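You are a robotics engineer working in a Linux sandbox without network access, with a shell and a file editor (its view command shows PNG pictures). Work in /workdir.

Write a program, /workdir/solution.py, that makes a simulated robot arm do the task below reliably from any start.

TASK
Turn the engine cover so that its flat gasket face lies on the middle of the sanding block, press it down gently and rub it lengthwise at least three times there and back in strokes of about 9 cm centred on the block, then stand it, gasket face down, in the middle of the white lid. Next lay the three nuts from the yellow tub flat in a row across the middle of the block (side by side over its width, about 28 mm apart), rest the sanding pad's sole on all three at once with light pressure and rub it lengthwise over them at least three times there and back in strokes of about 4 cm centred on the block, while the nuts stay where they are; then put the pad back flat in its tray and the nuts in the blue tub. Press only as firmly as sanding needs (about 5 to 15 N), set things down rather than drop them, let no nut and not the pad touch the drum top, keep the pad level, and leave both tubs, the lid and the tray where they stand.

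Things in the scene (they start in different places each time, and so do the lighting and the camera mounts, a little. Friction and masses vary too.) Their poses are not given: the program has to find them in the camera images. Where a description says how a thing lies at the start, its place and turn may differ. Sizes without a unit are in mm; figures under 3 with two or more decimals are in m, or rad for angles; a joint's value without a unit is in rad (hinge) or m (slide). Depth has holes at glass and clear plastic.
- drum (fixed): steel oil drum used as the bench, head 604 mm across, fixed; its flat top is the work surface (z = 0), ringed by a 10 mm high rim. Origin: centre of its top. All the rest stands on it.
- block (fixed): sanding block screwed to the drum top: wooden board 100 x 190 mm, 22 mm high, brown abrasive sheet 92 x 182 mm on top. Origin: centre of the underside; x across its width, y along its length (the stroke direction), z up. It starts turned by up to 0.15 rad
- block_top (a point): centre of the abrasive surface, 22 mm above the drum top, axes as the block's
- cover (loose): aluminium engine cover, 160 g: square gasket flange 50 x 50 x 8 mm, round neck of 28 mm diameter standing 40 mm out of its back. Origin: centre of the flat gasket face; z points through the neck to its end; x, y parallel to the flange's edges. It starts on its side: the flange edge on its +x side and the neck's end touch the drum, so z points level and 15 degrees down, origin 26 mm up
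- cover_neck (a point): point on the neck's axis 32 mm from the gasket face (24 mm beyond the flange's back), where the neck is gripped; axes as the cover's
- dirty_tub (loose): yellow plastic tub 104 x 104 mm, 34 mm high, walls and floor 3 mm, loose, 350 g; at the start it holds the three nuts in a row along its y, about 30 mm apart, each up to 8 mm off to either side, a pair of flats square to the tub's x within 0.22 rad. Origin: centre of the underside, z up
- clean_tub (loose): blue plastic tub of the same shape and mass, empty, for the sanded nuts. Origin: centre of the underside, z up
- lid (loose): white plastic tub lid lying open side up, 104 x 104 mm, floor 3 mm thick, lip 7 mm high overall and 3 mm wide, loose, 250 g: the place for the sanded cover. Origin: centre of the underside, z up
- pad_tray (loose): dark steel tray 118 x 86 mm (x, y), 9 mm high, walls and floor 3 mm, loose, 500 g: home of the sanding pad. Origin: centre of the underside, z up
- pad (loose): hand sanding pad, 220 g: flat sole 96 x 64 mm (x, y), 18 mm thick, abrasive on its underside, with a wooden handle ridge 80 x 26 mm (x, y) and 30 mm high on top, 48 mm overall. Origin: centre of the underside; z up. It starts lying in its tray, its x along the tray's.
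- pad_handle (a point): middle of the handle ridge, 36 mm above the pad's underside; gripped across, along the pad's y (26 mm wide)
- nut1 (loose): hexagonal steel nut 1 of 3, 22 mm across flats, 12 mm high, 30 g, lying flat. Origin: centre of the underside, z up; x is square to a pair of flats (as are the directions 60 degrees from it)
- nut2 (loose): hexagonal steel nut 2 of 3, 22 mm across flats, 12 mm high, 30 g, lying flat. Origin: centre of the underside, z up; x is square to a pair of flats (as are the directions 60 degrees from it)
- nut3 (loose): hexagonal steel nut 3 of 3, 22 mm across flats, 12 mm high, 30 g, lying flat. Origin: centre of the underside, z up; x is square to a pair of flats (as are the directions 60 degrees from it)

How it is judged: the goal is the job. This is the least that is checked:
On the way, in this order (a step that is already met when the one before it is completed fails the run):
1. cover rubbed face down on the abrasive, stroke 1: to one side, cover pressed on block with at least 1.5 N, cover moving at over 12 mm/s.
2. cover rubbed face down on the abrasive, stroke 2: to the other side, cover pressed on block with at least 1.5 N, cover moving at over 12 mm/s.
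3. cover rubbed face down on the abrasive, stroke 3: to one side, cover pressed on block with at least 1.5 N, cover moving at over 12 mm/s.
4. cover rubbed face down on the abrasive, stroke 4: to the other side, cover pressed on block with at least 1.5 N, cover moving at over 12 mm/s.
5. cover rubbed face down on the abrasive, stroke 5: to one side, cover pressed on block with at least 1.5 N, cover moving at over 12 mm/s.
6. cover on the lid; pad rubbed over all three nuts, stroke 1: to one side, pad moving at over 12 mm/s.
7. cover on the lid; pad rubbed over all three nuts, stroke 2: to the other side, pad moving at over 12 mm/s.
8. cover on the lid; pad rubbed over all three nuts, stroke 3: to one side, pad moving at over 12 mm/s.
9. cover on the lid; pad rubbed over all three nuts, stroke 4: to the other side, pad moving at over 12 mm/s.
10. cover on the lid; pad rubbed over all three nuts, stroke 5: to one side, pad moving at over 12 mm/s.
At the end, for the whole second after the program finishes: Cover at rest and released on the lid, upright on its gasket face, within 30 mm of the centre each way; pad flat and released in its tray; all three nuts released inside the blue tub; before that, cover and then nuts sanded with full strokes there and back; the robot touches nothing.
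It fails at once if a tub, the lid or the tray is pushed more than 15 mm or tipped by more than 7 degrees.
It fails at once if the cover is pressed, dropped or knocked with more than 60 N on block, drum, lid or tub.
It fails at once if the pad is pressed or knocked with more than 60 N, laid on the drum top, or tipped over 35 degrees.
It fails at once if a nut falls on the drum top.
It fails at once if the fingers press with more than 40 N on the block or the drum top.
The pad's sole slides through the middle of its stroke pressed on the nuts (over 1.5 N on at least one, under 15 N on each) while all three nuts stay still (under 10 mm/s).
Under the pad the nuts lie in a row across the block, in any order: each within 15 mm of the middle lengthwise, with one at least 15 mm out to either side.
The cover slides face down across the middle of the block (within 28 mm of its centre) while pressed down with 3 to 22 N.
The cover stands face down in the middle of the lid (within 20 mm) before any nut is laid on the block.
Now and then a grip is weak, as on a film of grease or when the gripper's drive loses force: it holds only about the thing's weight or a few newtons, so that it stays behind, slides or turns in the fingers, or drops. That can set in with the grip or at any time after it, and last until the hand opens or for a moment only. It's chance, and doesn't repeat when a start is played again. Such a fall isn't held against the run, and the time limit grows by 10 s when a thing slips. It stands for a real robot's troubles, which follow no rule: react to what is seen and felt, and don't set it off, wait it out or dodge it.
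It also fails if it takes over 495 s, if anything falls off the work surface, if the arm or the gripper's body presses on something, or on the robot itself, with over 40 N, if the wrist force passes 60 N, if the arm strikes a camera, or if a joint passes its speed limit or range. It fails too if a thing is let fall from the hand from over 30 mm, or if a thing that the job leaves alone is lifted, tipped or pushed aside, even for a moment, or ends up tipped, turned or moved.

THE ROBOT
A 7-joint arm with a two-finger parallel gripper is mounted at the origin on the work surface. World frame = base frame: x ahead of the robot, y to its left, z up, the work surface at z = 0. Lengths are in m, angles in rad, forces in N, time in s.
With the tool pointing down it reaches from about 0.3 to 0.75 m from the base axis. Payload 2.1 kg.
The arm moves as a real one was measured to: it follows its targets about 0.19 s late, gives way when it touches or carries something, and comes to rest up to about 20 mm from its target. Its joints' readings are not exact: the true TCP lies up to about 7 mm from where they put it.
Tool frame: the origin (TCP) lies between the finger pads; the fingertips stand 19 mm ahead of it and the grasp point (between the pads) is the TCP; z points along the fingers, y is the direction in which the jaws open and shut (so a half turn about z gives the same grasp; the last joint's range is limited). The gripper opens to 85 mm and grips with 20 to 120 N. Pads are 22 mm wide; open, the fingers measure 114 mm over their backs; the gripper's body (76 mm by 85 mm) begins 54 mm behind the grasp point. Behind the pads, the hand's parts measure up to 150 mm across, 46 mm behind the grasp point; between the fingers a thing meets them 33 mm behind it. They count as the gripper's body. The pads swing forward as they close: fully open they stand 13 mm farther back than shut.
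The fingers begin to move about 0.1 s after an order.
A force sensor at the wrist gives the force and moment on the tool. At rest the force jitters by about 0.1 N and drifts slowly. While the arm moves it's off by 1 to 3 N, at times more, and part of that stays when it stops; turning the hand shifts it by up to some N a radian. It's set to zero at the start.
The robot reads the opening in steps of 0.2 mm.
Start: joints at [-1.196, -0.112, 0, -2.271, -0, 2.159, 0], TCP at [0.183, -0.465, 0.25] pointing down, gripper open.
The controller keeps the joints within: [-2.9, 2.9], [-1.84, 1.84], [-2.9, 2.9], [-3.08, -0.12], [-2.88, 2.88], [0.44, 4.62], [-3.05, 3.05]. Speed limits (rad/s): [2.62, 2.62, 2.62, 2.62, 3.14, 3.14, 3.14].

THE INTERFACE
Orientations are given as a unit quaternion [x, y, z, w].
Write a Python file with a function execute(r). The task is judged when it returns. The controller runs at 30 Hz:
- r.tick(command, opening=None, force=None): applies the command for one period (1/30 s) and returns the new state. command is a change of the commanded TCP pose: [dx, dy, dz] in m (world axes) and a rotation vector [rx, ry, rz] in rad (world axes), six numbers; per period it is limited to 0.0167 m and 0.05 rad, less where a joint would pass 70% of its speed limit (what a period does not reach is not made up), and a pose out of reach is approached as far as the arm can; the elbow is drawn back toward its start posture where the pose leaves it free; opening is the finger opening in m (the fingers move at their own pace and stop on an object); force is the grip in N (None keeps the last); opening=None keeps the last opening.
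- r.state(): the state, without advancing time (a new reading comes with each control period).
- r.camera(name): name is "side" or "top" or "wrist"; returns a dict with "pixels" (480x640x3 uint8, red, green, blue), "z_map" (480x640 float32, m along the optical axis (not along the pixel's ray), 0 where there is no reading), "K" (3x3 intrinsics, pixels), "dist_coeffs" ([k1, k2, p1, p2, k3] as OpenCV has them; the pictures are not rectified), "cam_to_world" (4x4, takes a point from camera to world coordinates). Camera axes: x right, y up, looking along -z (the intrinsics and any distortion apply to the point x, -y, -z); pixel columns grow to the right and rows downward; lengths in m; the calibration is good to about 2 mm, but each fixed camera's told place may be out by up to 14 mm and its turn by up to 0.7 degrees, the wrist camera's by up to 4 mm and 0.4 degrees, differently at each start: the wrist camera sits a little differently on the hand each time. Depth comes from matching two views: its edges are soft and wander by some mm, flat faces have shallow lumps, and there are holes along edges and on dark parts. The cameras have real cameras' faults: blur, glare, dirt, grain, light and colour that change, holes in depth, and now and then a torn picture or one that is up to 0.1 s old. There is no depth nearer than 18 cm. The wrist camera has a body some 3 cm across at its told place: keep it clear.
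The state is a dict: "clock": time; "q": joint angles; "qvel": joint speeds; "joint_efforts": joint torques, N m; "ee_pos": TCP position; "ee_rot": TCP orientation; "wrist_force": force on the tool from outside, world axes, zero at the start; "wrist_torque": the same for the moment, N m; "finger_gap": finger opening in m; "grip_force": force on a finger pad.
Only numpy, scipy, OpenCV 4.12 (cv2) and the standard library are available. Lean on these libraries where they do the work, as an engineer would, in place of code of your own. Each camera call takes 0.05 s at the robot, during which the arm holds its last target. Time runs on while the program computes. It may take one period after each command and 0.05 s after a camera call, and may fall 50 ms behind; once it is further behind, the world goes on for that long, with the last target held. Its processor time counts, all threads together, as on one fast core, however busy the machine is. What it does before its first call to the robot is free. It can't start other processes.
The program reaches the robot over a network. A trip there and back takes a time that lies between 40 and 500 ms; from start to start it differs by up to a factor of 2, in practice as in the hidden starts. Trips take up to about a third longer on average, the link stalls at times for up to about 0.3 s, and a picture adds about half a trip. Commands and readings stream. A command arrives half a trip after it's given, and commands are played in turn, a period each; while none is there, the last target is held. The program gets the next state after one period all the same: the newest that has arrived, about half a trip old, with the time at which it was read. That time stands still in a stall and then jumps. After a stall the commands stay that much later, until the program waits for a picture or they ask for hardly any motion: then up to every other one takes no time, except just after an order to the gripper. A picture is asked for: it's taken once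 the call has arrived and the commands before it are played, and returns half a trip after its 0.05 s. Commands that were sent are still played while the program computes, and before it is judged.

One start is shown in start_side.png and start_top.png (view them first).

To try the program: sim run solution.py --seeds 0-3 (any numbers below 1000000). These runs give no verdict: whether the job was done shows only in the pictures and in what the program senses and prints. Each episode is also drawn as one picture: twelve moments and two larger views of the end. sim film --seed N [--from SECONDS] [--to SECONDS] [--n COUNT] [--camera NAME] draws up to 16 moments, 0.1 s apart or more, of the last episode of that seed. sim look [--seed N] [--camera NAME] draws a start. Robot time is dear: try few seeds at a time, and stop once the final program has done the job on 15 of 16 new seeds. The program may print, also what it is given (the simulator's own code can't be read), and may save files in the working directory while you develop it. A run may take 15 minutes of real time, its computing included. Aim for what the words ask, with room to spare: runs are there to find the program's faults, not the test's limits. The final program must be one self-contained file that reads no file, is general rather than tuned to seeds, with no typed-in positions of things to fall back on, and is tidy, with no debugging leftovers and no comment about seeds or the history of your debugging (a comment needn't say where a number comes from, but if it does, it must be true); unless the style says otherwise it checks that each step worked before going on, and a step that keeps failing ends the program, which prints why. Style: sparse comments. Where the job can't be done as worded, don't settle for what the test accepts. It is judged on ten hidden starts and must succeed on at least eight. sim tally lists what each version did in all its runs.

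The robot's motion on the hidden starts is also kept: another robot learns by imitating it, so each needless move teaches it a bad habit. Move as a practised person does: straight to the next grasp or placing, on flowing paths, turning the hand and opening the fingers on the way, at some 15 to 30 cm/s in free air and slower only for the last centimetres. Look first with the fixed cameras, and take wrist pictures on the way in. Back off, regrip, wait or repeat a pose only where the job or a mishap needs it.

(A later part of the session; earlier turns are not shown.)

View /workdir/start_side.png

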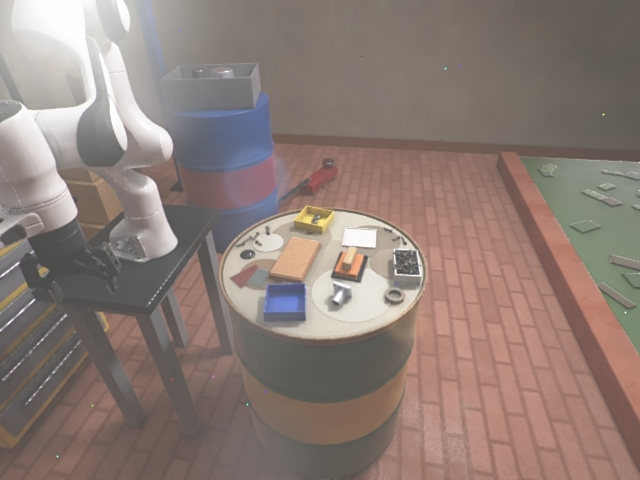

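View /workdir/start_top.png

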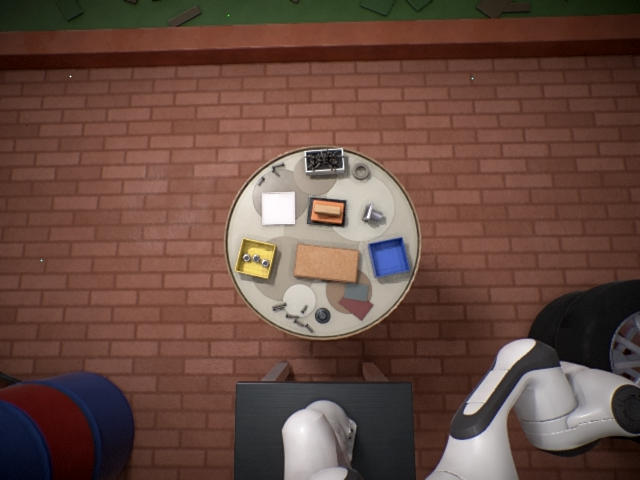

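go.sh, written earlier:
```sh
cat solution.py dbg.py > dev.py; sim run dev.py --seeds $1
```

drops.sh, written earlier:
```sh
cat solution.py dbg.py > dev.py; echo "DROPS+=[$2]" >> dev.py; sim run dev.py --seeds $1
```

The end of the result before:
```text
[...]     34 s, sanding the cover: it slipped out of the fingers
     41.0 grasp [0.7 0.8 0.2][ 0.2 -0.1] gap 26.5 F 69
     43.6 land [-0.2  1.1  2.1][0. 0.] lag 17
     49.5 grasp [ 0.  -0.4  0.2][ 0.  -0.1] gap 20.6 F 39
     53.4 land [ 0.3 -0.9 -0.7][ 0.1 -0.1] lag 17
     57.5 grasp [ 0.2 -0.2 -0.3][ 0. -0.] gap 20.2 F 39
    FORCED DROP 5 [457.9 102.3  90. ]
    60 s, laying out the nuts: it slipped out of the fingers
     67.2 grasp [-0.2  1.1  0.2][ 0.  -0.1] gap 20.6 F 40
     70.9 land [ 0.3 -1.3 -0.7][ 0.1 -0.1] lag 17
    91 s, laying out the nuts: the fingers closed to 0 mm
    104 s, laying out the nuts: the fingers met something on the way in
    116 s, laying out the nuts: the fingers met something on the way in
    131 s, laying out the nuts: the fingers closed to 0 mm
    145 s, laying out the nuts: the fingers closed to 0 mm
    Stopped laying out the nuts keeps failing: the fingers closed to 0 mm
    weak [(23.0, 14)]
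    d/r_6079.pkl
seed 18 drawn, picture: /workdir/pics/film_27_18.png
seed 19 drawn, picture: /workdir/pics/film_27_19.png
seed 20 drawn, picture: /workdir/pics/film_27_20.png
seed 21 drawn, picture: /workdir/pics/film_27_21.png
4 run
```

```bash
cd /workdir; rm d/r_7352.pkl d/r_2037.pkl d/r_7064.pkl d/r_6079.pkl; for p in "18 113" "19 116" "20 84" "21 87"; do set -- $p; sim film --seed $1 --from $2 --to $(($2+5)) --n 4 --camera wrist; done; python3 -c "
import cv2,numpy as np,glob
f=sorted(glob.glob('pics/part_*.png'),key=lambda s:int(s.split('_')[1]))[-4:];a=[cv2.imread(x) for x in f];print([x.shape for x in a])
cv2.imwrite('m.png',cv2.resize(np.vstack([np.hstack(a[:2]),np.hstack(a[2:])]),None,fx=.8,fy=.8))"
```

View /workdir/m.png

```text
picture: /workdir/pics/part_9_18.png
picture: /workdir/pics/part_10_19.png
picture: /workdir/pics/part_11_20.png
picture: /workdir/pics/part_12_21.png
[(900, 1200, 3), (900, 1200, 3), (900, 1200, 3), (900, 1200, 3)]
```

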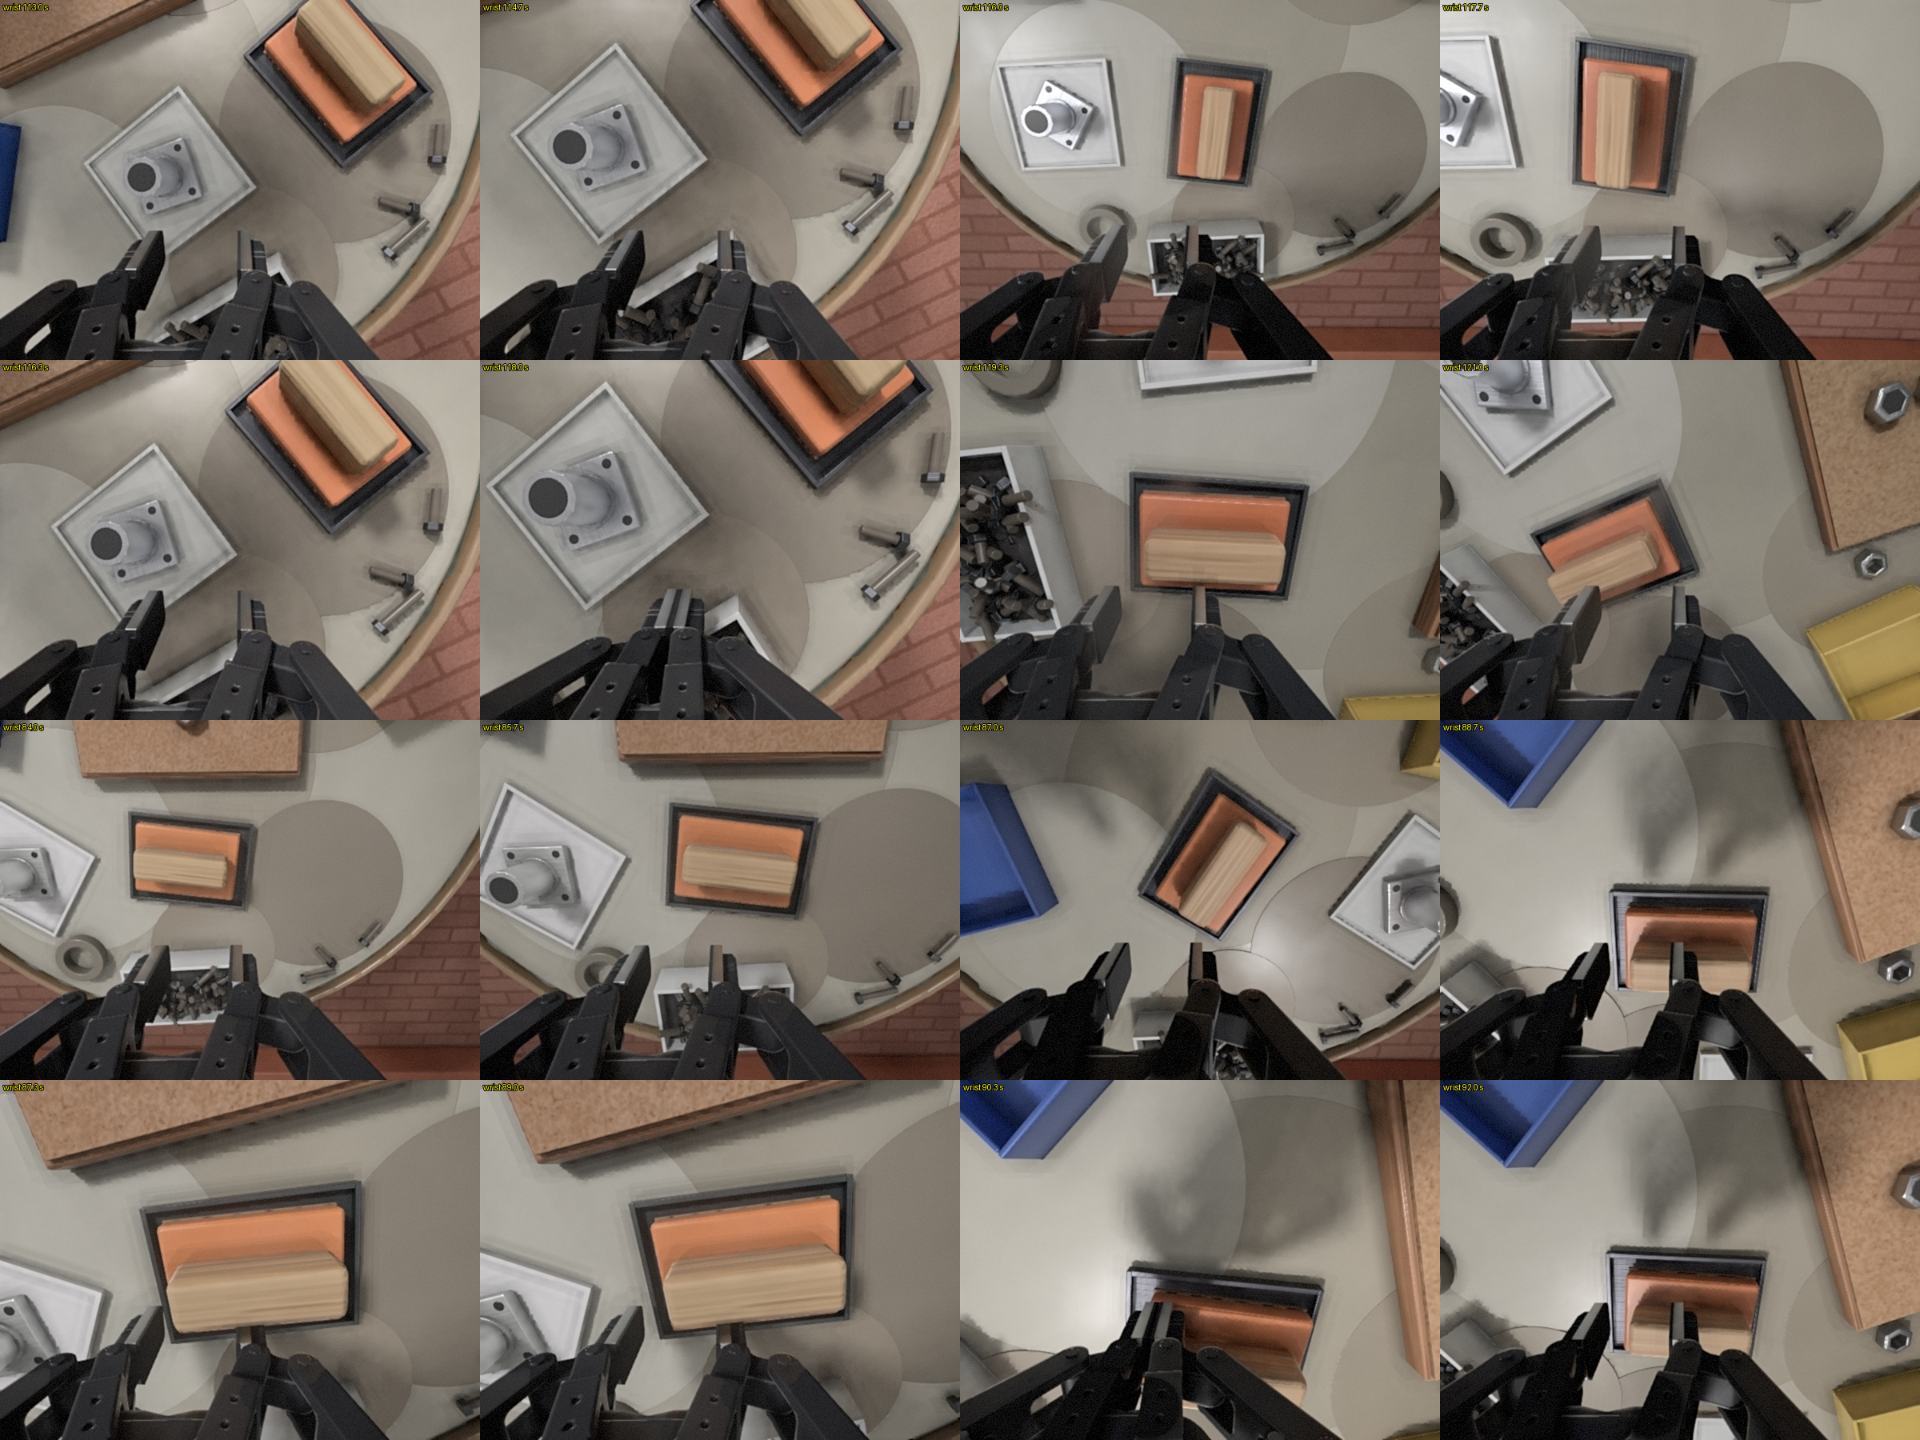

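```bash
cd /workdir && sed -n 1,640p solution.py
```

```bash
cd /workdir && sed -n 640,1300p solution.py
```

```bash
cd /workdir && cat dbg.py go.sh drops.sh ed.py p13.py p15.py; ls -la d | tail -20; sim tally
```

```text
"""Sand an engine cover on a block, then three nuts under a hand pad.

A hand pose is [x, y, z, yaw, pitch]: the jaws stay level, and a positive pitch raises the wrist camera.
"""
from collections import deque
from dataclasses import dataclass, replace

import cv2
import numpy as np
from scipy.optimize import least_squares
from scipy.spatial import cKDTree
from scipy.spatial.transform import Rotation

cv2.setNumThreads(1)

RATE = 30
FAST, SLOW, CREEP, TURN_RATE = 0.25, 0.045, 0.009, 1.1
PRESS = 9.0
UP = np.array([0.0, 0.0, 1.0])

DRUM_RADIUS, BLOCK_TOP, FLOOR, NUT_HEIGHT, FINGERTIP = 0.302, 0.022, 0.003, 0.012, 0.019
NUT_PITCH, NUT_VOLUME = 0.0295, 5.0e-6
NECK_WIDTH, HANDLE_WIDTH = 0.028, 0.026
COVER_GRIP, NUT_GRIP, PAD_GRIP = (70, 1.6), (40, 0.3), (70, 2.2)  # grip force and weight
LYING = -np.arctan2(11, 40)


class Failure(Exception):
    """The job can't go on."""


class Mishap(Exception):
    """A step went wrong and may be tried again."""


def wrap(angle, period=2 * np.pi):
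    return (angle + period / 2) % period - period / 2


def nearest_turn(yaw, period, near=0.0):
    return near + wrap(yaw - near, period)


def heading(yaw):
    return np.array([np.cos(yaw), np.sin(yaw), 0.0])


def apart(a, b):
    return np.linalg.norm(np.asarray(a)[..., :2] - np.asarray(b)[..., :2], axis=-1)


def moved(pose, shift):
    pose = np.array(pose)
    pose[..., :3] += shift
    return pose


def raised(pose, z):
    pose = np.array(pose)
    pose[..., 2] = np.maximum(pose[..., 2], z)
    return pose


def turn_of(pose):
    angles = np.stack([pose[..., 3], pose[..., 4], np.full_like(pose[..., 3], np.pi)], -1)
    return Rotation.from_euler("ZYX", angles)


def twist(pos, turn, to_pos, to_turn):
    return np.concatenate([to_pos - pos, (to_turn * turn.inv()).as_rotvec()], -1)


@dataclass
class Spot:
    """Where a thing was seen: its origin, and the heading and elevation of its axis."""
    pos: np.ndarray
    yaw: float
    score: float = 0.0
    elevation: float = np.pi / 2

    def at(self, x=0.0, y=0.0, z=0.0):
        return self.pos + x * heading(self.yaw) + y * heading(self.yaw + np.pi / 2) + z * UP

    def local(self, point):
        return Rotation.from_rotvec(-self.yaw * UP).apply(point - self.pos)

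    def axis(self):
        return np.cos(self.elevation) * heading(self.yaw) + np.sin(self.elevation) * UP


# ---------------------------------------------------------------- arm

LINKS = [(0, 0.333, 0), (0, 0, -1), (0, 0.316, 1), (0.0825, 0, 1), (-0.0825, 0.384, -1),
         (0, 0, 1), (0.088, 0, 1)]
TOOL_LENGTH = 0.2614
Q_START = np.array([-1.196, -0.112, 0, -2.271, 0, 2.159, 0])
Q_MIN = np.array([-2.9, -1.84, -2.9, -3.08, -2.88, 0.44, -3.05])
Q_MAX = np.array([2.9, 1.84, 2.9, -0.12, 2.88, 4.62, 3.05])
Q_SPEED = np.array([2.62, 2.62, 2.62, 2.62, 3.14, 3.14, 3.14])
POSTURE_PULL = 0.02 * np.array([0, 0, 1, 0, 1, 0, 0])
JOINT_FRICTION = np.array([0.68, 1.15, 0.68, 0.93, 0.72, 0.86, 0.45])
JOINT_STIFFNESS, TOOL_STIFFNESS = np.diag([120.0, 52, 200, 29, 42, 34, 10.8]), np.diag([254.0] * 3 + [13] * 3)
JOINT_DAMPING, TOOL_DAMPING = np.diag([14.5, 10, 27, 7.3, 4.5, 4.1, 1.2]), np.diag([16.5] * 3 + [1.7] * 3)
JOINT_INERTIA = np.diag([0.32, 0.85, 0.06, 0.12, 0.05, 0.08, 0.03])
WRIST_MASSES = [(2.5, 0.3), (2.4, 0.15)]  # kg, at m behind the TCP
EVEN_LAG = 0.09
SAG = 1.5
# Error of the joint readings, fitted to wrist pictures: an offset, and a part that grows with the lever arm.
JOINT_OFFSET = np.array([0, 1.7, 6.3, 2.7, 12.4, 15.4, -15.3]) / 1000
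JOINT_FLEX = np.array([0, -3.5, 0, -15.9, 0, 0, 0]) / 1000


def kinematics(q):
    """TCP position, orientation, Jacobian and wrist centre for joints of shape (..., 7)."""
    x, y, z = (np.broadcast_to(e, q.shape[:-1] + (3,)) for e in np.eye(3))
    pos, axes, origins = np.zeros(3), [], []
    for i, (a, d, quarter) in enumerate(LINKS):
        if quarter:
            y, z = quarter * z, -quarter * y
        pos = pos + a * x + d * z
        c, s = np.cos(q[..., i, None]), np.sin(q[..., i, None])
        x, y = c * x + s * y, c * y - s * x
        axes.append(z)
        origins.append(pos)
    pos = pos + TOOL_LENGTH * z
    axes = np.stack(axes, -1)
    jac = np.concatenate([np.cross(axes, pos[..., None] - np.stack(origins, -1), axis=-2), axes], -2)
    return pos, Rotation.from_matrix(np.stack([x, y, z], -1)), jac, origins[5]


def joint_step(q, jac, error, periods=1):
    """The controller's joint move for a pose error, with its pull toward the start posture."""
    pull = periods * POSTURE_PULL * (Q_START - q)
    rest = error[..., None] - jac @ pull[..., None]
    jac_t = np.swapaxes(jac, -1, -2)
    return pull + (jac_t @ np.linalg.solve(jac @ jac_t + 1e-4 * np.eye(6), rest))[..., 0]


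def reading_error(jac):
    return JOINT_OFFSET + JOINT_FLEX * jac[2]


def rigid(pos, turn):
    return np.r_[np.c_[turn.as_matrix(), pos], [[0, 0, 0, 1]]]


def blend(start, legs):
    """One pose per period through legs of (pose, speed), with the corners rounded."""
    knots, times = [start], [0.0]
    for pose, speed in legs:
        step = pose - knots[-1]
        times.append(times[-1] + max(np.linalg.norm(step[:3]) / speed,
                                     np.linalg.norm(step[3:]) / TURN_RATE, 1e-3))
        knots.append(pose)
    window = np.hanning(21)[1:-1]
    ticks = np.arange(2 - len(window), times[-1] * RATE + len(window)) / RATE
    return np.stack([np.convolve(np.interp(ticks, times, column), window / window.sum(), "valid")
                     for column in np.transpose(knots)], -1)


class Arm:
    """Follows hand poses, making up for the arm's friction and inertia, and feels for contact and slips."""

    def __init__(self, robot):
        self.robot = robot
        self.sent = self.read(robot.state())
        self.mount = np.linalg.inv(rigid(*self.sent)) @ robot.camera("wrist")["cam_to_world"]
        self.q, self.velocity = self.state["q"], np.zeros(7)
        self.pose = np.r_[self.pos, self.turn.as_euler("ZYX")[0], 0]
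        self.friction, self.trim = np.zeros(7), np.zeros(7)
        self.history = deque([self.pose] * 60, 60)
        self.free_forces = deque([0.0], 30)
        self.lag = 14.0
        self.behind = 0.0
        self.order = (None, None)
        self.holding = self.touching = False
        self.weight = self.load = 0.0
        self.last_held = self.pose[:3]

    @property
    def gap(self):
        return self.state["finger_gap"]

    @property
    def delay(self):
        return int(round(self.lag))

    def read(self, state):
        """Take in a state, correcting its joints; returns the pose as the controller has it."""
        pos, turn, jac, _ = kinematics(np.array(state["q"]))
        self.state = dict(state, q=state["q"] + reading_error(jac))
        self.pos, self.turn = kinematics(self.state["q"])[:2]
        return pos, turn

    def measured(self):
        yaw, pitch, _ = self.turn.as_euler("ZYX")
        return np.r_[self.pos, nearest_turn(yaw, 2 * np.pi, self.pose[3]), pitch]

    def bearing(self):
        """The upward force on the hand beyond what it read in free air."""
        return self.state["wrist_force"][2] - np.median(self.free_forces)

    def grip_is_weak(self):
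        return self.state["grip_force"] < 0.7 * self.order[1]

    def lead(self, dq, turn, push):
        """How far ahead of the wanted pose the command must be for the arm to follow it."""
        jac, velocity = self.jac, dq * RATE
        acceleration, self.velocity = np.clip((velocity - self.velocity) * RATE, -4, 4), velocity
        self.friction = np.clip(self.friction + np.clip(dq / 0.0015, -0.4, 0.4), -1, 1)
        self.load += np.clip(self.weight * self.holding * (not self.touching) - self.load, -0.5, 0.5)
        self.stiffness = JOINT_STIFFNESS + jac.T @ TOOL_STIFFNESS @ jac
        damping = JOINT_DAMPING + jac.T @ TOOL_DAMPING @ jac - EVEN_LAG * self.stiffness
        inertia = JOINT_INERTIA
        for mass, distance in WRIST_MASSES:
            at_mass = jac[:3] - np.cross(jac[3:].T, distance * turn.apply(UP)).T
            inertia = inertia + mass * at_mass.T @ at_mass
        torque = ((inertia - EVEN_LAG * damping) @ acceleration + damping @ velocity + self.trim
                  + JOINT_FRICTION * self.friction + jac[:3].T @ (push + (SAG + self.load) * UP))
        return jac @ (np.linalg.solve(self.stiffness, torque) - reading_error(jac))

    def step(self, pose, push=0.0):
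        """Command one period; returns the share of the joint speed limits that it used."""
        pos, turn, self.jac, _ = kinematics(self.q)
        goal = turn_of(pose)
        dq = joint_step(self.q, self.jac, twist(pos, turn, pose[:3], goal))
        self.q = self.q + dq
        lead = self.lead(dq, turn, push)
        command = twist(*self.sent, pose[:3] + lead[:3], Rotation.from_rotvec(lead[3:]) * goal)
        command /= max(1, np.linalg.norm(command[:3]) / 0.016, np.linalg.norm(command[3:]) / 0.048,
                       np.max(np.abs(joint_step(self.q, self.jac, command)) * RATE / Q_SPEED) / 0.6)
        self.sent = self.sent[0] + command[:3], Rotation.from_rotvec(command[3:]) * self.sent[1]
        self.pose = pose
        self.history.appendleft(pose)
        state = self.robot.tick(command, *self.order)
        if state["clock"] > self.state["clock"]:
            self.read(state)
            self.correct(np.abs(dq) > 1.5e-4)
        if self.holding and self.gap > 0.006:
            self.last_held = self.pos
        return np.max(np.abs(dq) * RATE / Q_SPEED)

    def correct(self, sliding):
        """Compare the late reading with the pose it belongs to: learn the lag, trim the error."""
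        past = np.array(self.history)
        steps = np.diff(past, axis=0) * RATE
        speed = np.maximum(np.linalg.norm(steps[:, :3], axis=1), 0.25 * np.linalg.norm(steps[:, 3:], axis=1))
        distance = np.linalg.norm(past[:, :3] - self.pos, axis=1)
        nearest = np.argmin(distance[:42])
        if np.linalg.norm(steps[nearest, :3]) > 0.12 and not self.touching:
            self.lag += 0.08 * (nearest - self.lag)
        first, last = max(self.delay - 3, 0), self.delay + 5
        due = past[first + np.argmin(distance[first:last])]
        error = twist(self.pos, self.turn, due[:3], turn_of(due))
        self.behind = -error[2]
        slow = speed[first:last].max() < 0.07
        if self.touching or (slow and self.bearing() > 1.2 and self.behind > 0.0003):
            return
        self.free_forces.append(self.state["wrist_force"][2])
        if slow:
            error *= min(1, 0.008 / (np.linalg.norm(error[:3]) + 1e-9))
            self.absorb(error * 0.6 / (self.lag + 4), sliding)
        else:
            self.trim *= 0.99

    def absorb(self, offset, sliding=False):
        """Shift the command; stuck joints take it within their friction first."""
        torque = self.stiffness @ np.linalg.pinv(self.jac, 0.02) @ offset
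        friction = np.clip(self.friction + np.where(sliding, 0, torque / JOINT_FRICTION), -1, 1)
        self.trim += torque - (friction - self.friction) * JOINT_FRICTION
        self.trim = np.clip(self.trim, -3 * JOINT_FRICTION, 3 * JOINT_FRICTION)
        self.friction = friction

    def restart_at(self, pose):
        self.pose = pose
        self.q, self.velocity = np.array(self.state["q"]), np.zeros(7)
        for _ in range(2):
            pos, turn, jac, _ = kinematics(self.q)
            self.q = self.q + joint_step(self.q, jac, twist(pos, turn, pose[:3], turn_of(pose)), 0)
        self.history.extend([pose] * 60)

    def hold(self, periods):
        for _ in range(periods):
            self.step(self.pose)

    def move(self, *legs, until=None):
        """Follow legs of (pose, speed); returns True if `until` cut the move short."""
        self.touching = False
        path = blend(self.pose, legs)
        index, pace = 0.0, 1.0
        while index < len(path) - 1 and pace > 0:
            index = min(index + pace, len(path) - 1)
            i = min(int(index), len(path) - 2)
            share = self.step(path[i] + (index - i) * (path[i + 1] - path[i]))
            if self.holding and self.gap < 0.006:
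                pace -= 0.12
            elif until and until():
                return True
            else:
                pace = np.clip(pace * (0.47 / max(share, 0.43)) ** 0.5, 0.15, 1)
        if self.holding and self.gap < 0.006:
            self.holding = False
            raise Mishap("it slipped out of the fingers")
        return False

    def picture(self):
        """A wrist picture and the hand's pose when it was taken."""
        self.hold(5)
        shot = self.robot.camera("wrist")
        told = rigid(*self.read(self.robot.state()))
        pose = self.measured()
        self.absorb(twist(pose[:3], turn_of(pose), self.pose[:3], turn_of(self.pose)))
        self.restart_at(pose)
        correction = rigid(self.pos, self.turn) @ np.linalg.inv(told)
        return shot, correction @ shot["cam_to_world"] @ np.linalg.inv(self.mount)

    def blocked(self, force, goal, height):
        near = np.linalg.norm(self.pos - goal[:3]) < height
        return near and self.bearing() > force and self.behind > 0.0008

    def ease_off(self):
        self.touching = True
        self.restart_at(np.r_[self.pose[:2], self.pos[2], self.pose[3:]])

    def open(self, width):
        self.order = (width, None)
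        self.holding = False

    def release(self, width):
        self.touching = True
        self.hold(2)
        self.open(width)
        self.hold(8)

    def close(self, width, force, opening):
        """Close on a thing of this width, afresh if the grip is felt to be weak."""
        for _ in range(3):
            self.order = (0.0, force)
            self.hold(self.delay)
            self.touching = True
            gaps = deque(maxlen=4)
            for _ in range(45):
                self.hold(1)
                gaps.append((self.state["clock"], self.gap))
                times, widths = np.transpose(gaps)
                if np.ptp(times) > 0.07 and np.ptp(widths) < 0.0005 and self.gap < opening - 0.003:
                    break
            if not -0.0055 < self.gap - width < 0.004:
                gap = self.gap
                self.release(opening)
                raise Mishap(f"the fingers closed to {gap * 1000:.0f} mm")
            if not self.grip_is_weak():
                self.holding = True
                return
            self.release(opening)
        raise Mishap("the grip is weak")

    def grasp(self, legs, width, force, weight):
        """Go in along the legs and grip; returns the hand's pose."""
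        goal, self.weight = legs[-1][0], weight
        self.last_held = goal[:3]
        if self.move(*legs, until=lambda: self.blocked(6, goal, 0.05)):
            self.ease_off()
            if self.pose[2] > goal[2] + 0.005:
                raise Mishap("the fingers met something on the way in")
        self.hold(2)
        self.close(width, force, self.order[0])
        return self.measured()

    def land(self, legs, goal, slow_from=0.028):
        """Carry along the legs and lower on to `goal` until it bears; returns how much higher it did."""
        legs = legs + [(moved(goal, slow_from * UP), FAST), (moved(goal, 0.003 * UP), SLOW),
                       (moved(goal, -0.018 * UP), CREEP)]
        if not self.move(*legs, until=lambda: self.blocked(2 + 0.5 * self.weight, goal, slow_from + 0.008)):
            self.hold(self.delay)
        self.ease_off()
        return self.pose[2] - goal[2]

    def stroke(self, centre, along, reach, periods, unloaded):
        """Press and stroke three times there and back; returns whether all were full and firmly held."""
        start, width, twist_at_rest = self.pose, self.gap, self.state["wrist_torque"][2]
        centre = np.r_[centre[:2], start[2:]]
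        press = PRESS - self.weight
        for share in np.linspace(0.1, 1, 10):
            self.step(start, -share * press * UP)
        phase = np.linspace(0, 7 * np.pi, 7 * periods)
        fade = np.clip(np.minimum(phase, phase[-1] - phase) / 1.2, 0, 1)
        wave = np.r_[np.sin(phase) * np.sin(fade * np.pi / 2), np.zeros(self.delay + 5)]
        swing = {side: reach + 0.003 for side in (-1, 1)}
        side, farthest, slide, lean, full, firm = 1, 0.0, 0.0, 0.0, 0, True
        for i, (share, speed) in enumerate(zip(wave, np.gradient(wave) * RATE * reach)):
            force = self.state["wrist_force"][2] - unloaded
            place = side * (self.pos - centre[:3]) @ along
            if i > self.delay - 5:
                press = np.clip(press + 0.4 * (PRESS - force) / (self.lag + 4), 2, 18)
            if force > 3:
                farthest = max(farthest, place)
            drag = self.state["wrist_force"] @ along
            if abs(drag) > 2.5 and i > self.delay:
                # The drag acts where the load is: its twist about the vertical shows which edge bears more.
                off_centre = (self.state["wrist_torque"][2] - twist_at_rest) / drag
                lean = np.clip(lean - 0.012 * np.clip(off_centre, -0.02, 0.02), -0.014, 0.014)
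            if farthest > 0.3 * reach and place < farthest - 0.003:
                full += farthest > 0.8 * reach
                swing[side] += 0.7 * np.clip(reach + 0.0005 - farthest, -0.008, 0.008)
                side, farthest = -side, 0.0
            firm = firm and abs(self.gap - width) < 0.005
            if (not firm and share * wave[i - 1] <= 0) or (i > len(phase) and full >= 6):
                break
            slide = np.clip(slide + np.clip(speed / 0.05, -0.4, 0.4), -1, 1)
            pose = centre + (start - centre) * max(0, 1 - i / periods) + [0, 0, 0, 0, lean]
            self.step(moved(pose, share * swing[1 if share > 0 else -1] * along),
                      0.55 * PRESS * slide * along - press * UP)
        return firm and full >= 6

    def rub(self, centre, along, reach, periods, width, unloaded):
        force = self.order[1]
        for retries in (1, 0):
            full = self.stroke(centre, along, reach, periods, unloaded)
            if full and not self.grip_is_weak():
                return
            self.release(width + 0.025)
            if full or retries:
                self.close(width, force, width + 0.025)
            if full:
                return
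        raise Mishap("the strokes were not full")


# ---------------------------------------------------------------- vision

def box_distance(points, centre, half):
    d = np.abs(points - centre) - half
    return np.linalg.norm(np.maximum(d, 0), axis=-1) + np.minimum(d.max(-1), 0)


def cover_distance(points):
    radial = np.stack([np.hypot(points[..., 0], points[..., 1]), points[..., 2]], -1)
    return np.minimum(box_distance(points, [0, 0, 0.004], [0.025, 0.025, 0.004]),
                      box_distance(radial, [0, 0.026], [0.014, 0.022]))


@dataclass
class Shape:
    """A height picture at 1 mm per cell, rows along x, and the turn after which it repeats."""
    heights: np.ndarray
    period: float
    margin: int = 4

    def template(self, yaw, cell, blur):
        inside = cv2.dilate(np.float32(self.heights > 0), np.ones((self.margin * 2 + 1,) * 2))
        layers = np.dstack([cv2.GaussianBlur(self.heights, (0, 0), blur * 1000),
                            cv2.GaussianBlur(inside, (0, 0), cell * 500)])
        middle, half = len(self.heights) // 2, int(len(self.heights) / 2000 / cell)
        warp = cv2.getRotationMatrix2D((middle, middle), np.degrees(yaw), 0.001 / cell)
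        warp[:, 2] += half - middle
        return cv2.warpAffine(layers, warp, (2 * half + 1,) * 2)


def stacked(period, *slabs):
    half = int(max(np.hypot(x, y) for x, y, _ in slabs) / 2) + 6
    u, v = np.abs(np.mgrid[-half:half + 1, -half:half + 1])
    heights = np.zeros(u.shape, np.float32)
    for x, y, z in slabs:
        share = np.clip(x / 2 + 0.5 - u, 0, 1) * np.clip(y / 2 + 0.5 - v, 0, 1)
        heights += share * (z / 1000 - heights)
    return Shape(heights, period)


def hex_radius(x, y):
    return np.max([np.abs(x * np.cos(a) + y * np.sin(a)) for a in np.arange(3) * np.pi / 3], 0)


def nut_distance(points):
    radial = np.stack([hex_radius(points[..., 0], points[..., 1]), points[..., 2]], -1)
    return box_distance(radial, 0, [0.011, NUT_HEIGHT / 2])


def lying_cover():
    grid = np.moveaxis(np.mgrid[-48:49, -48:49, 0:54], 0, -1) / 1000
    local = Rotation.from_rotvec([0, np.pi / 2 - LYING, 0]).inv().apply(grid.reshape(-1, 3) - LYING_ORIGIN)
    solid = cover_distance(local).reshape(grid.shape[:3]) < 0
    return Shape(np.float32((solid * grid[..., 2]).max(-1)), 2 * np.pi, 10)


LYING_ORIGIN = np.array([-0.02, 0, 0.0262])
BLOCK = stacked(np.pi, (100, 190, 22))
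TUB_WALLS = stacked(np.pi / 2, (106, 106, 34), (96, 96, 0))
TUB_OUTLINE = stacked(np.pi / 2, (104, 104, 34))
LID = stacked(np.pi / 2, (104, 104, 6), (98, 98, 3))
PAD = stacked(np.pi, (96, 64, 18), (80, 26, 48))
COVER_LYING = lying_cover()
COVER_UPRIGHT = stacked(np.pi / 2, (50, 50, 8), (25, 25, 48))
NUT = Shape(np.float32(NUT_HEIGHT * np.clip(11.5 - hex_radius(*np.mgrid[-18:19, -18:19]), 0, 1)), np.pi / 3)
NUT_STANDING = stacked(np.pi, (12, 25, 14), (12, 20, 19), (12, 15, 22))


def fingertip_error(shot, mount, gap):
    """How far from their true places (tool x, y) the fingertips appear, as outlines without depth."""
    hole = cv2.medianBlur(np.uint8(shot["z_map"] < 0.17), 5)
    tip = FINGERTIP - 0.057 + np.sqrt(0.057 ** 2 - (gap / 2 - 0.006) ** 2)
    probe = np.linspace(-0.006, 0.006, 30)

    def overhang(x, y):
        points = np.stack(np.broadcast_arrays(x, y, tip), -1)
        seen = (points.reshape(-1, 3) - mount[:3, 3]) @ mount[:3, :3] * [1, -1, -1]
        pixels = cv2.projectPoints(seen, np.zeros(3), np.zeros(3), np.array(shot["K"]), np.array(shot["dist_coeffs"]))[0]
        u, v = np.rint(pixels[:, 0]).astype(int).T
        return 0.012 * (np.median(hole[v, u].reshape(points.shape[:2]).mean(1)) - 0.5)

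    inner = [overhang(np.linspace(-0.005, 0.005, 7)[:, None], side * (gap / 2 + probe)) for side in (-1, 1)]
    front = [overhang(probe - 0.011, side * (gap / 2 + np.linspace(0.0025, 0.005, 4)[:, None])) for side in (-1, 1)]
    return np.array([0.5 * np.mean(inner) - np.mean(front), (inner[0] - inner[1]) / 2])


class View:
    """A picture as points, levelled on the drum top, with heights above it."""
    rays = {}

    def __init__(self, shot, pivot=None):
        key = np.asarray(shot["K"]).tobytes()
        if key not in self.rays:
            flat, _ = cv2.initInverseRectificationMap(np.array(shot["K"]), np.array(shot["dist_coeffs"]),
                                                      None, np.eye(3), (640, 480), cv2.CV_32FC2)
            self.rays[key] = np.dstack([flat[..., 0], -flat[..., 1], -np.ones((480, 640), np.float32)])
        depth = cv2.medianBlur(np.float32(shot["z_map"]), 3)
        points = cv2.transform(self.rays[key] * depth[..., None], np.array(shot["cam_to_world"])[:3])
        # Soft depth edges trail points through the air along the line of sight.
        steep = cv2.morphologyEx(depth, cv2.MORPH_GRADIENT, np.ones((3, 3))) > 0.025 * depth
        self.fixed = pivot is None
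        keep = (depth > 0) & (self.fixed | ~steep) & (np.abs(points[..., 2] - 0.03) < 0.08)
        self.points, self.colours = points[keep], shot["pixels"][keep]
        self.blur = 0.005 if self.fixed else 0.001
        if len(self.points) < 5000:
            raise Mishap("the picture has too little depth")
        if self.fixed:
            pivot = self.drum = self.find_drum()
            keep = apart(self.points, pivot) < DRUM_RADIUS
            self.points, self.colours = self.points[keep], self.colours[keep]
        self.level_on_drum(pivot)

    def find_drum(self):
        _, valid, corner = self.grid(np.zeros(3), 1.1, 0.006)
        top = cv2.morphologyEx(np.uint8(valid), cv2.MORPH_CLOSE, np.ones((2, 2)))
        top = cv2.morphologyEx(top, cv2.MORPH_OPEN, np.ones((5, 5)))
        for outline in cv2.findContours(top, cv2.RETR_EXTERNAL, cv2.CHAIN_APPROX_NONE)[0]:
            (column, row), radius = cv2.minEnclosingCircle(outline)
            if abs(radius * 0.006 - DRUM_RADIUS) < 0.025 and cv2.contourArea(outline) > 0.75 * np.pi * radius ** 2:
                return np.r_[corner + 0.006 * np.array([row, column]), 0]
        raise Mishap("can't see the drum")

    def level_on_drum(self, pivot):
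        sample = np.float64(self.points[::max(1, len(self.points) // 5000)])
        terms, z = np.c_[sample[:, :2] - pivot[:2], np.ones(len(sample))], sample[:, 2]
        near = z < np.percentile(z[z > -0.025], 20) + 0.008
        for band in (0.008, 0.005, 0.003, 0.002, 0.0015, 0.001, 0.001):
            plane = np.linalg.lstsq(terms[near], z[near], rcond=None)[0]
            near = np.abs(terms @ plane - z) < max(band, self.blur)
        tilt, self.floor = np.array([plane[1], -plane[0], 0]), plane[2]
        if np.linalg.norm(tilt) > 0.05 or abs(self.floor) > 0.025:
            raise Mishap("the drum top is not level in the picture")
        turn = np.float32(Rotation.from_rotvec(tilt).as_matrix())
        self.points = (self.points - np.float32(pivot)) @ turn + np.float32(pivot - self.floor * UP)

    def grid(self, centre, radius, cell, values=None):
        """The highest value in each cell of a square about `centre`."""
        half = int(radius / cell)
        corner, size = centre[:2] - half * cell, 2 * half + 1
        i, j = (np.rint((self.points[:, k] - np.float32(corner[k])) / cell).astype(np.int32) for k in (0, 1))
        inside = (i >= 0) & (i < size) & (j >= 0) & (j < size)
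        top = np.full(size * size, -1, np.float32)
        np.maximum.at(top, (i * size + j)[inside], (self.points[:, 2] if values is None else values)[inside])
        top = top.reshape(size, size)
        return np.where(top > -1, top, 0), top > -1, corner

    def match(self, shape, centre, radius, cell, yaws, base=0.0, values=None, avoid=(), count=1):
        """The best places for a shape standing at height `base`; a perfect one scores 1."""
        half = int(len(shape.heights) / 2000 / cell) * cell
        seen, valid, corner = self.grid(centre, radius + half + cell, cell, values)
        tall = shape.heights.max()
        seen = np.where(seen - base > 1.2 * tall + 0.004, -0.5 * tall, np.maximum(seen - base, 0)) * valid
        layers = np.float32(np.dstack([seen, seen ** 2, valid]))
        scores = []
        for yaw in yaws:
            model, weight = cv2.split(shape.template(yaw, cell, max(self.blur, cell / 3)))
            kernel = np.dstack([4 * model, -2 * weight, -model ** 2]) / np.sum(model ** 2)
            scores.append(cv2.matchTemplate(layers, kernel, cv2.TM_CCORR))
        scores = np.array(scores)
        best = scores.max(0)
        places = np.moveaxis(np.indices(best.shape), 0, -1) * cell + corner + half
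        for point, distance in avoid:
            best[apart(places, point) < distance] = -9
        spots = []
        for _ in range(count):
            i, j = np.unravel_index(best.argmax(), best.shape)
            pos = np.r_[places[i, j], base]
            spots.append(Spot(pos, yaws[scores[:, i, j].argmax()], best[i, j]))
            best[apart(places, pos) < 0.019] = -9
        return spots

    def find(self, shape, centre, radius, bases=(0.0,), **options):
        step = min(0.26, 16 / len(shape.heights))
        yaws = np.arange(0, shape.period, step)
        rough = max((self.match(shape, centre, radius, 0.004, yaws, base, **options)[0] for base in bases),
                    key=lambda spot: spot.score)
        cell = 0.004 if self.fixed else 0.0015
        fine = self.match(shape, rough.pos, 0.006, cell, rough.yaw + step * np.linspace(-0.8, 0.8, 9),
                          rough.pos[2], **options)[0]
        return replace(fine, score=max(rough.score, fine.score))

    def tint(self, colour):
        red, green, blue = np.float32(self.colours.T)
        excess = blue - red if colour == "blue" else np.minimum(red, green) - blue
        return np.clip((excess - np.median(excess) - 15) / 25, 0, 1)

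    def find_tub(self, centre, radius):
        return self.find(TUB_WALLS, centre, radius, values=np.float32(0.03) * (self.points[:, 2] > 0.021))

    def volume_in(self, tub):
        heights, _, corner = self.grid(tub.pos, 0.07, 0.002)
        cells = np.argwhere(heights > FLOOR + 0.005)
        cells = cells[np.abs(tub.local(np.c_[cells * 0.002 + corner, np.zeros(len(cells))])[:, :2]).max(1) < 0.046]
        return np.sum(heights[tuple(cells.T)] - FLOOR) * 0.002 ** 2, cells * 0.002 + corner

    def top_height(self, point, radius, percentile=50):
        z = self.points[apart(self.points, point) < radius, 2]
        return np.percentile(z, percentile) if len(z) > 10 else np.nan

    def find_nuts(self, centre, radius):
        """The nuts that lie flat within `radius`."""
        nuts = []
        for base in (0.002, BLOCK_TOP):
            band = np.float32(np.abs(self.points[:, 2] - base - NUT_HEIGHT - 0.0005) < 0.005)
            options = dict(values=np.where(self.points[:, 2] > base + 0.018, np.float32(1e-6), NUT_HEIGHT * band))
            for rough in self.match(NUT, centre, radius, 0.002, [0, np.pi / 6], count=4, **options):
                if rough.score > 0.25:
                    nut = self.match(NUT, rough.pos, 0.003, 0.001, np.radians(np.arange(0, 60, 2.5)), **options)[0]
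                    nut.pos[2] = self.top_height(nut.pos, 0.008) - NUT_HEIGHT
                    if max(nut.score, rough.score) > 0.55 and np.isfinite(nut.pos[2]):
                        nuts.append(nut)
```

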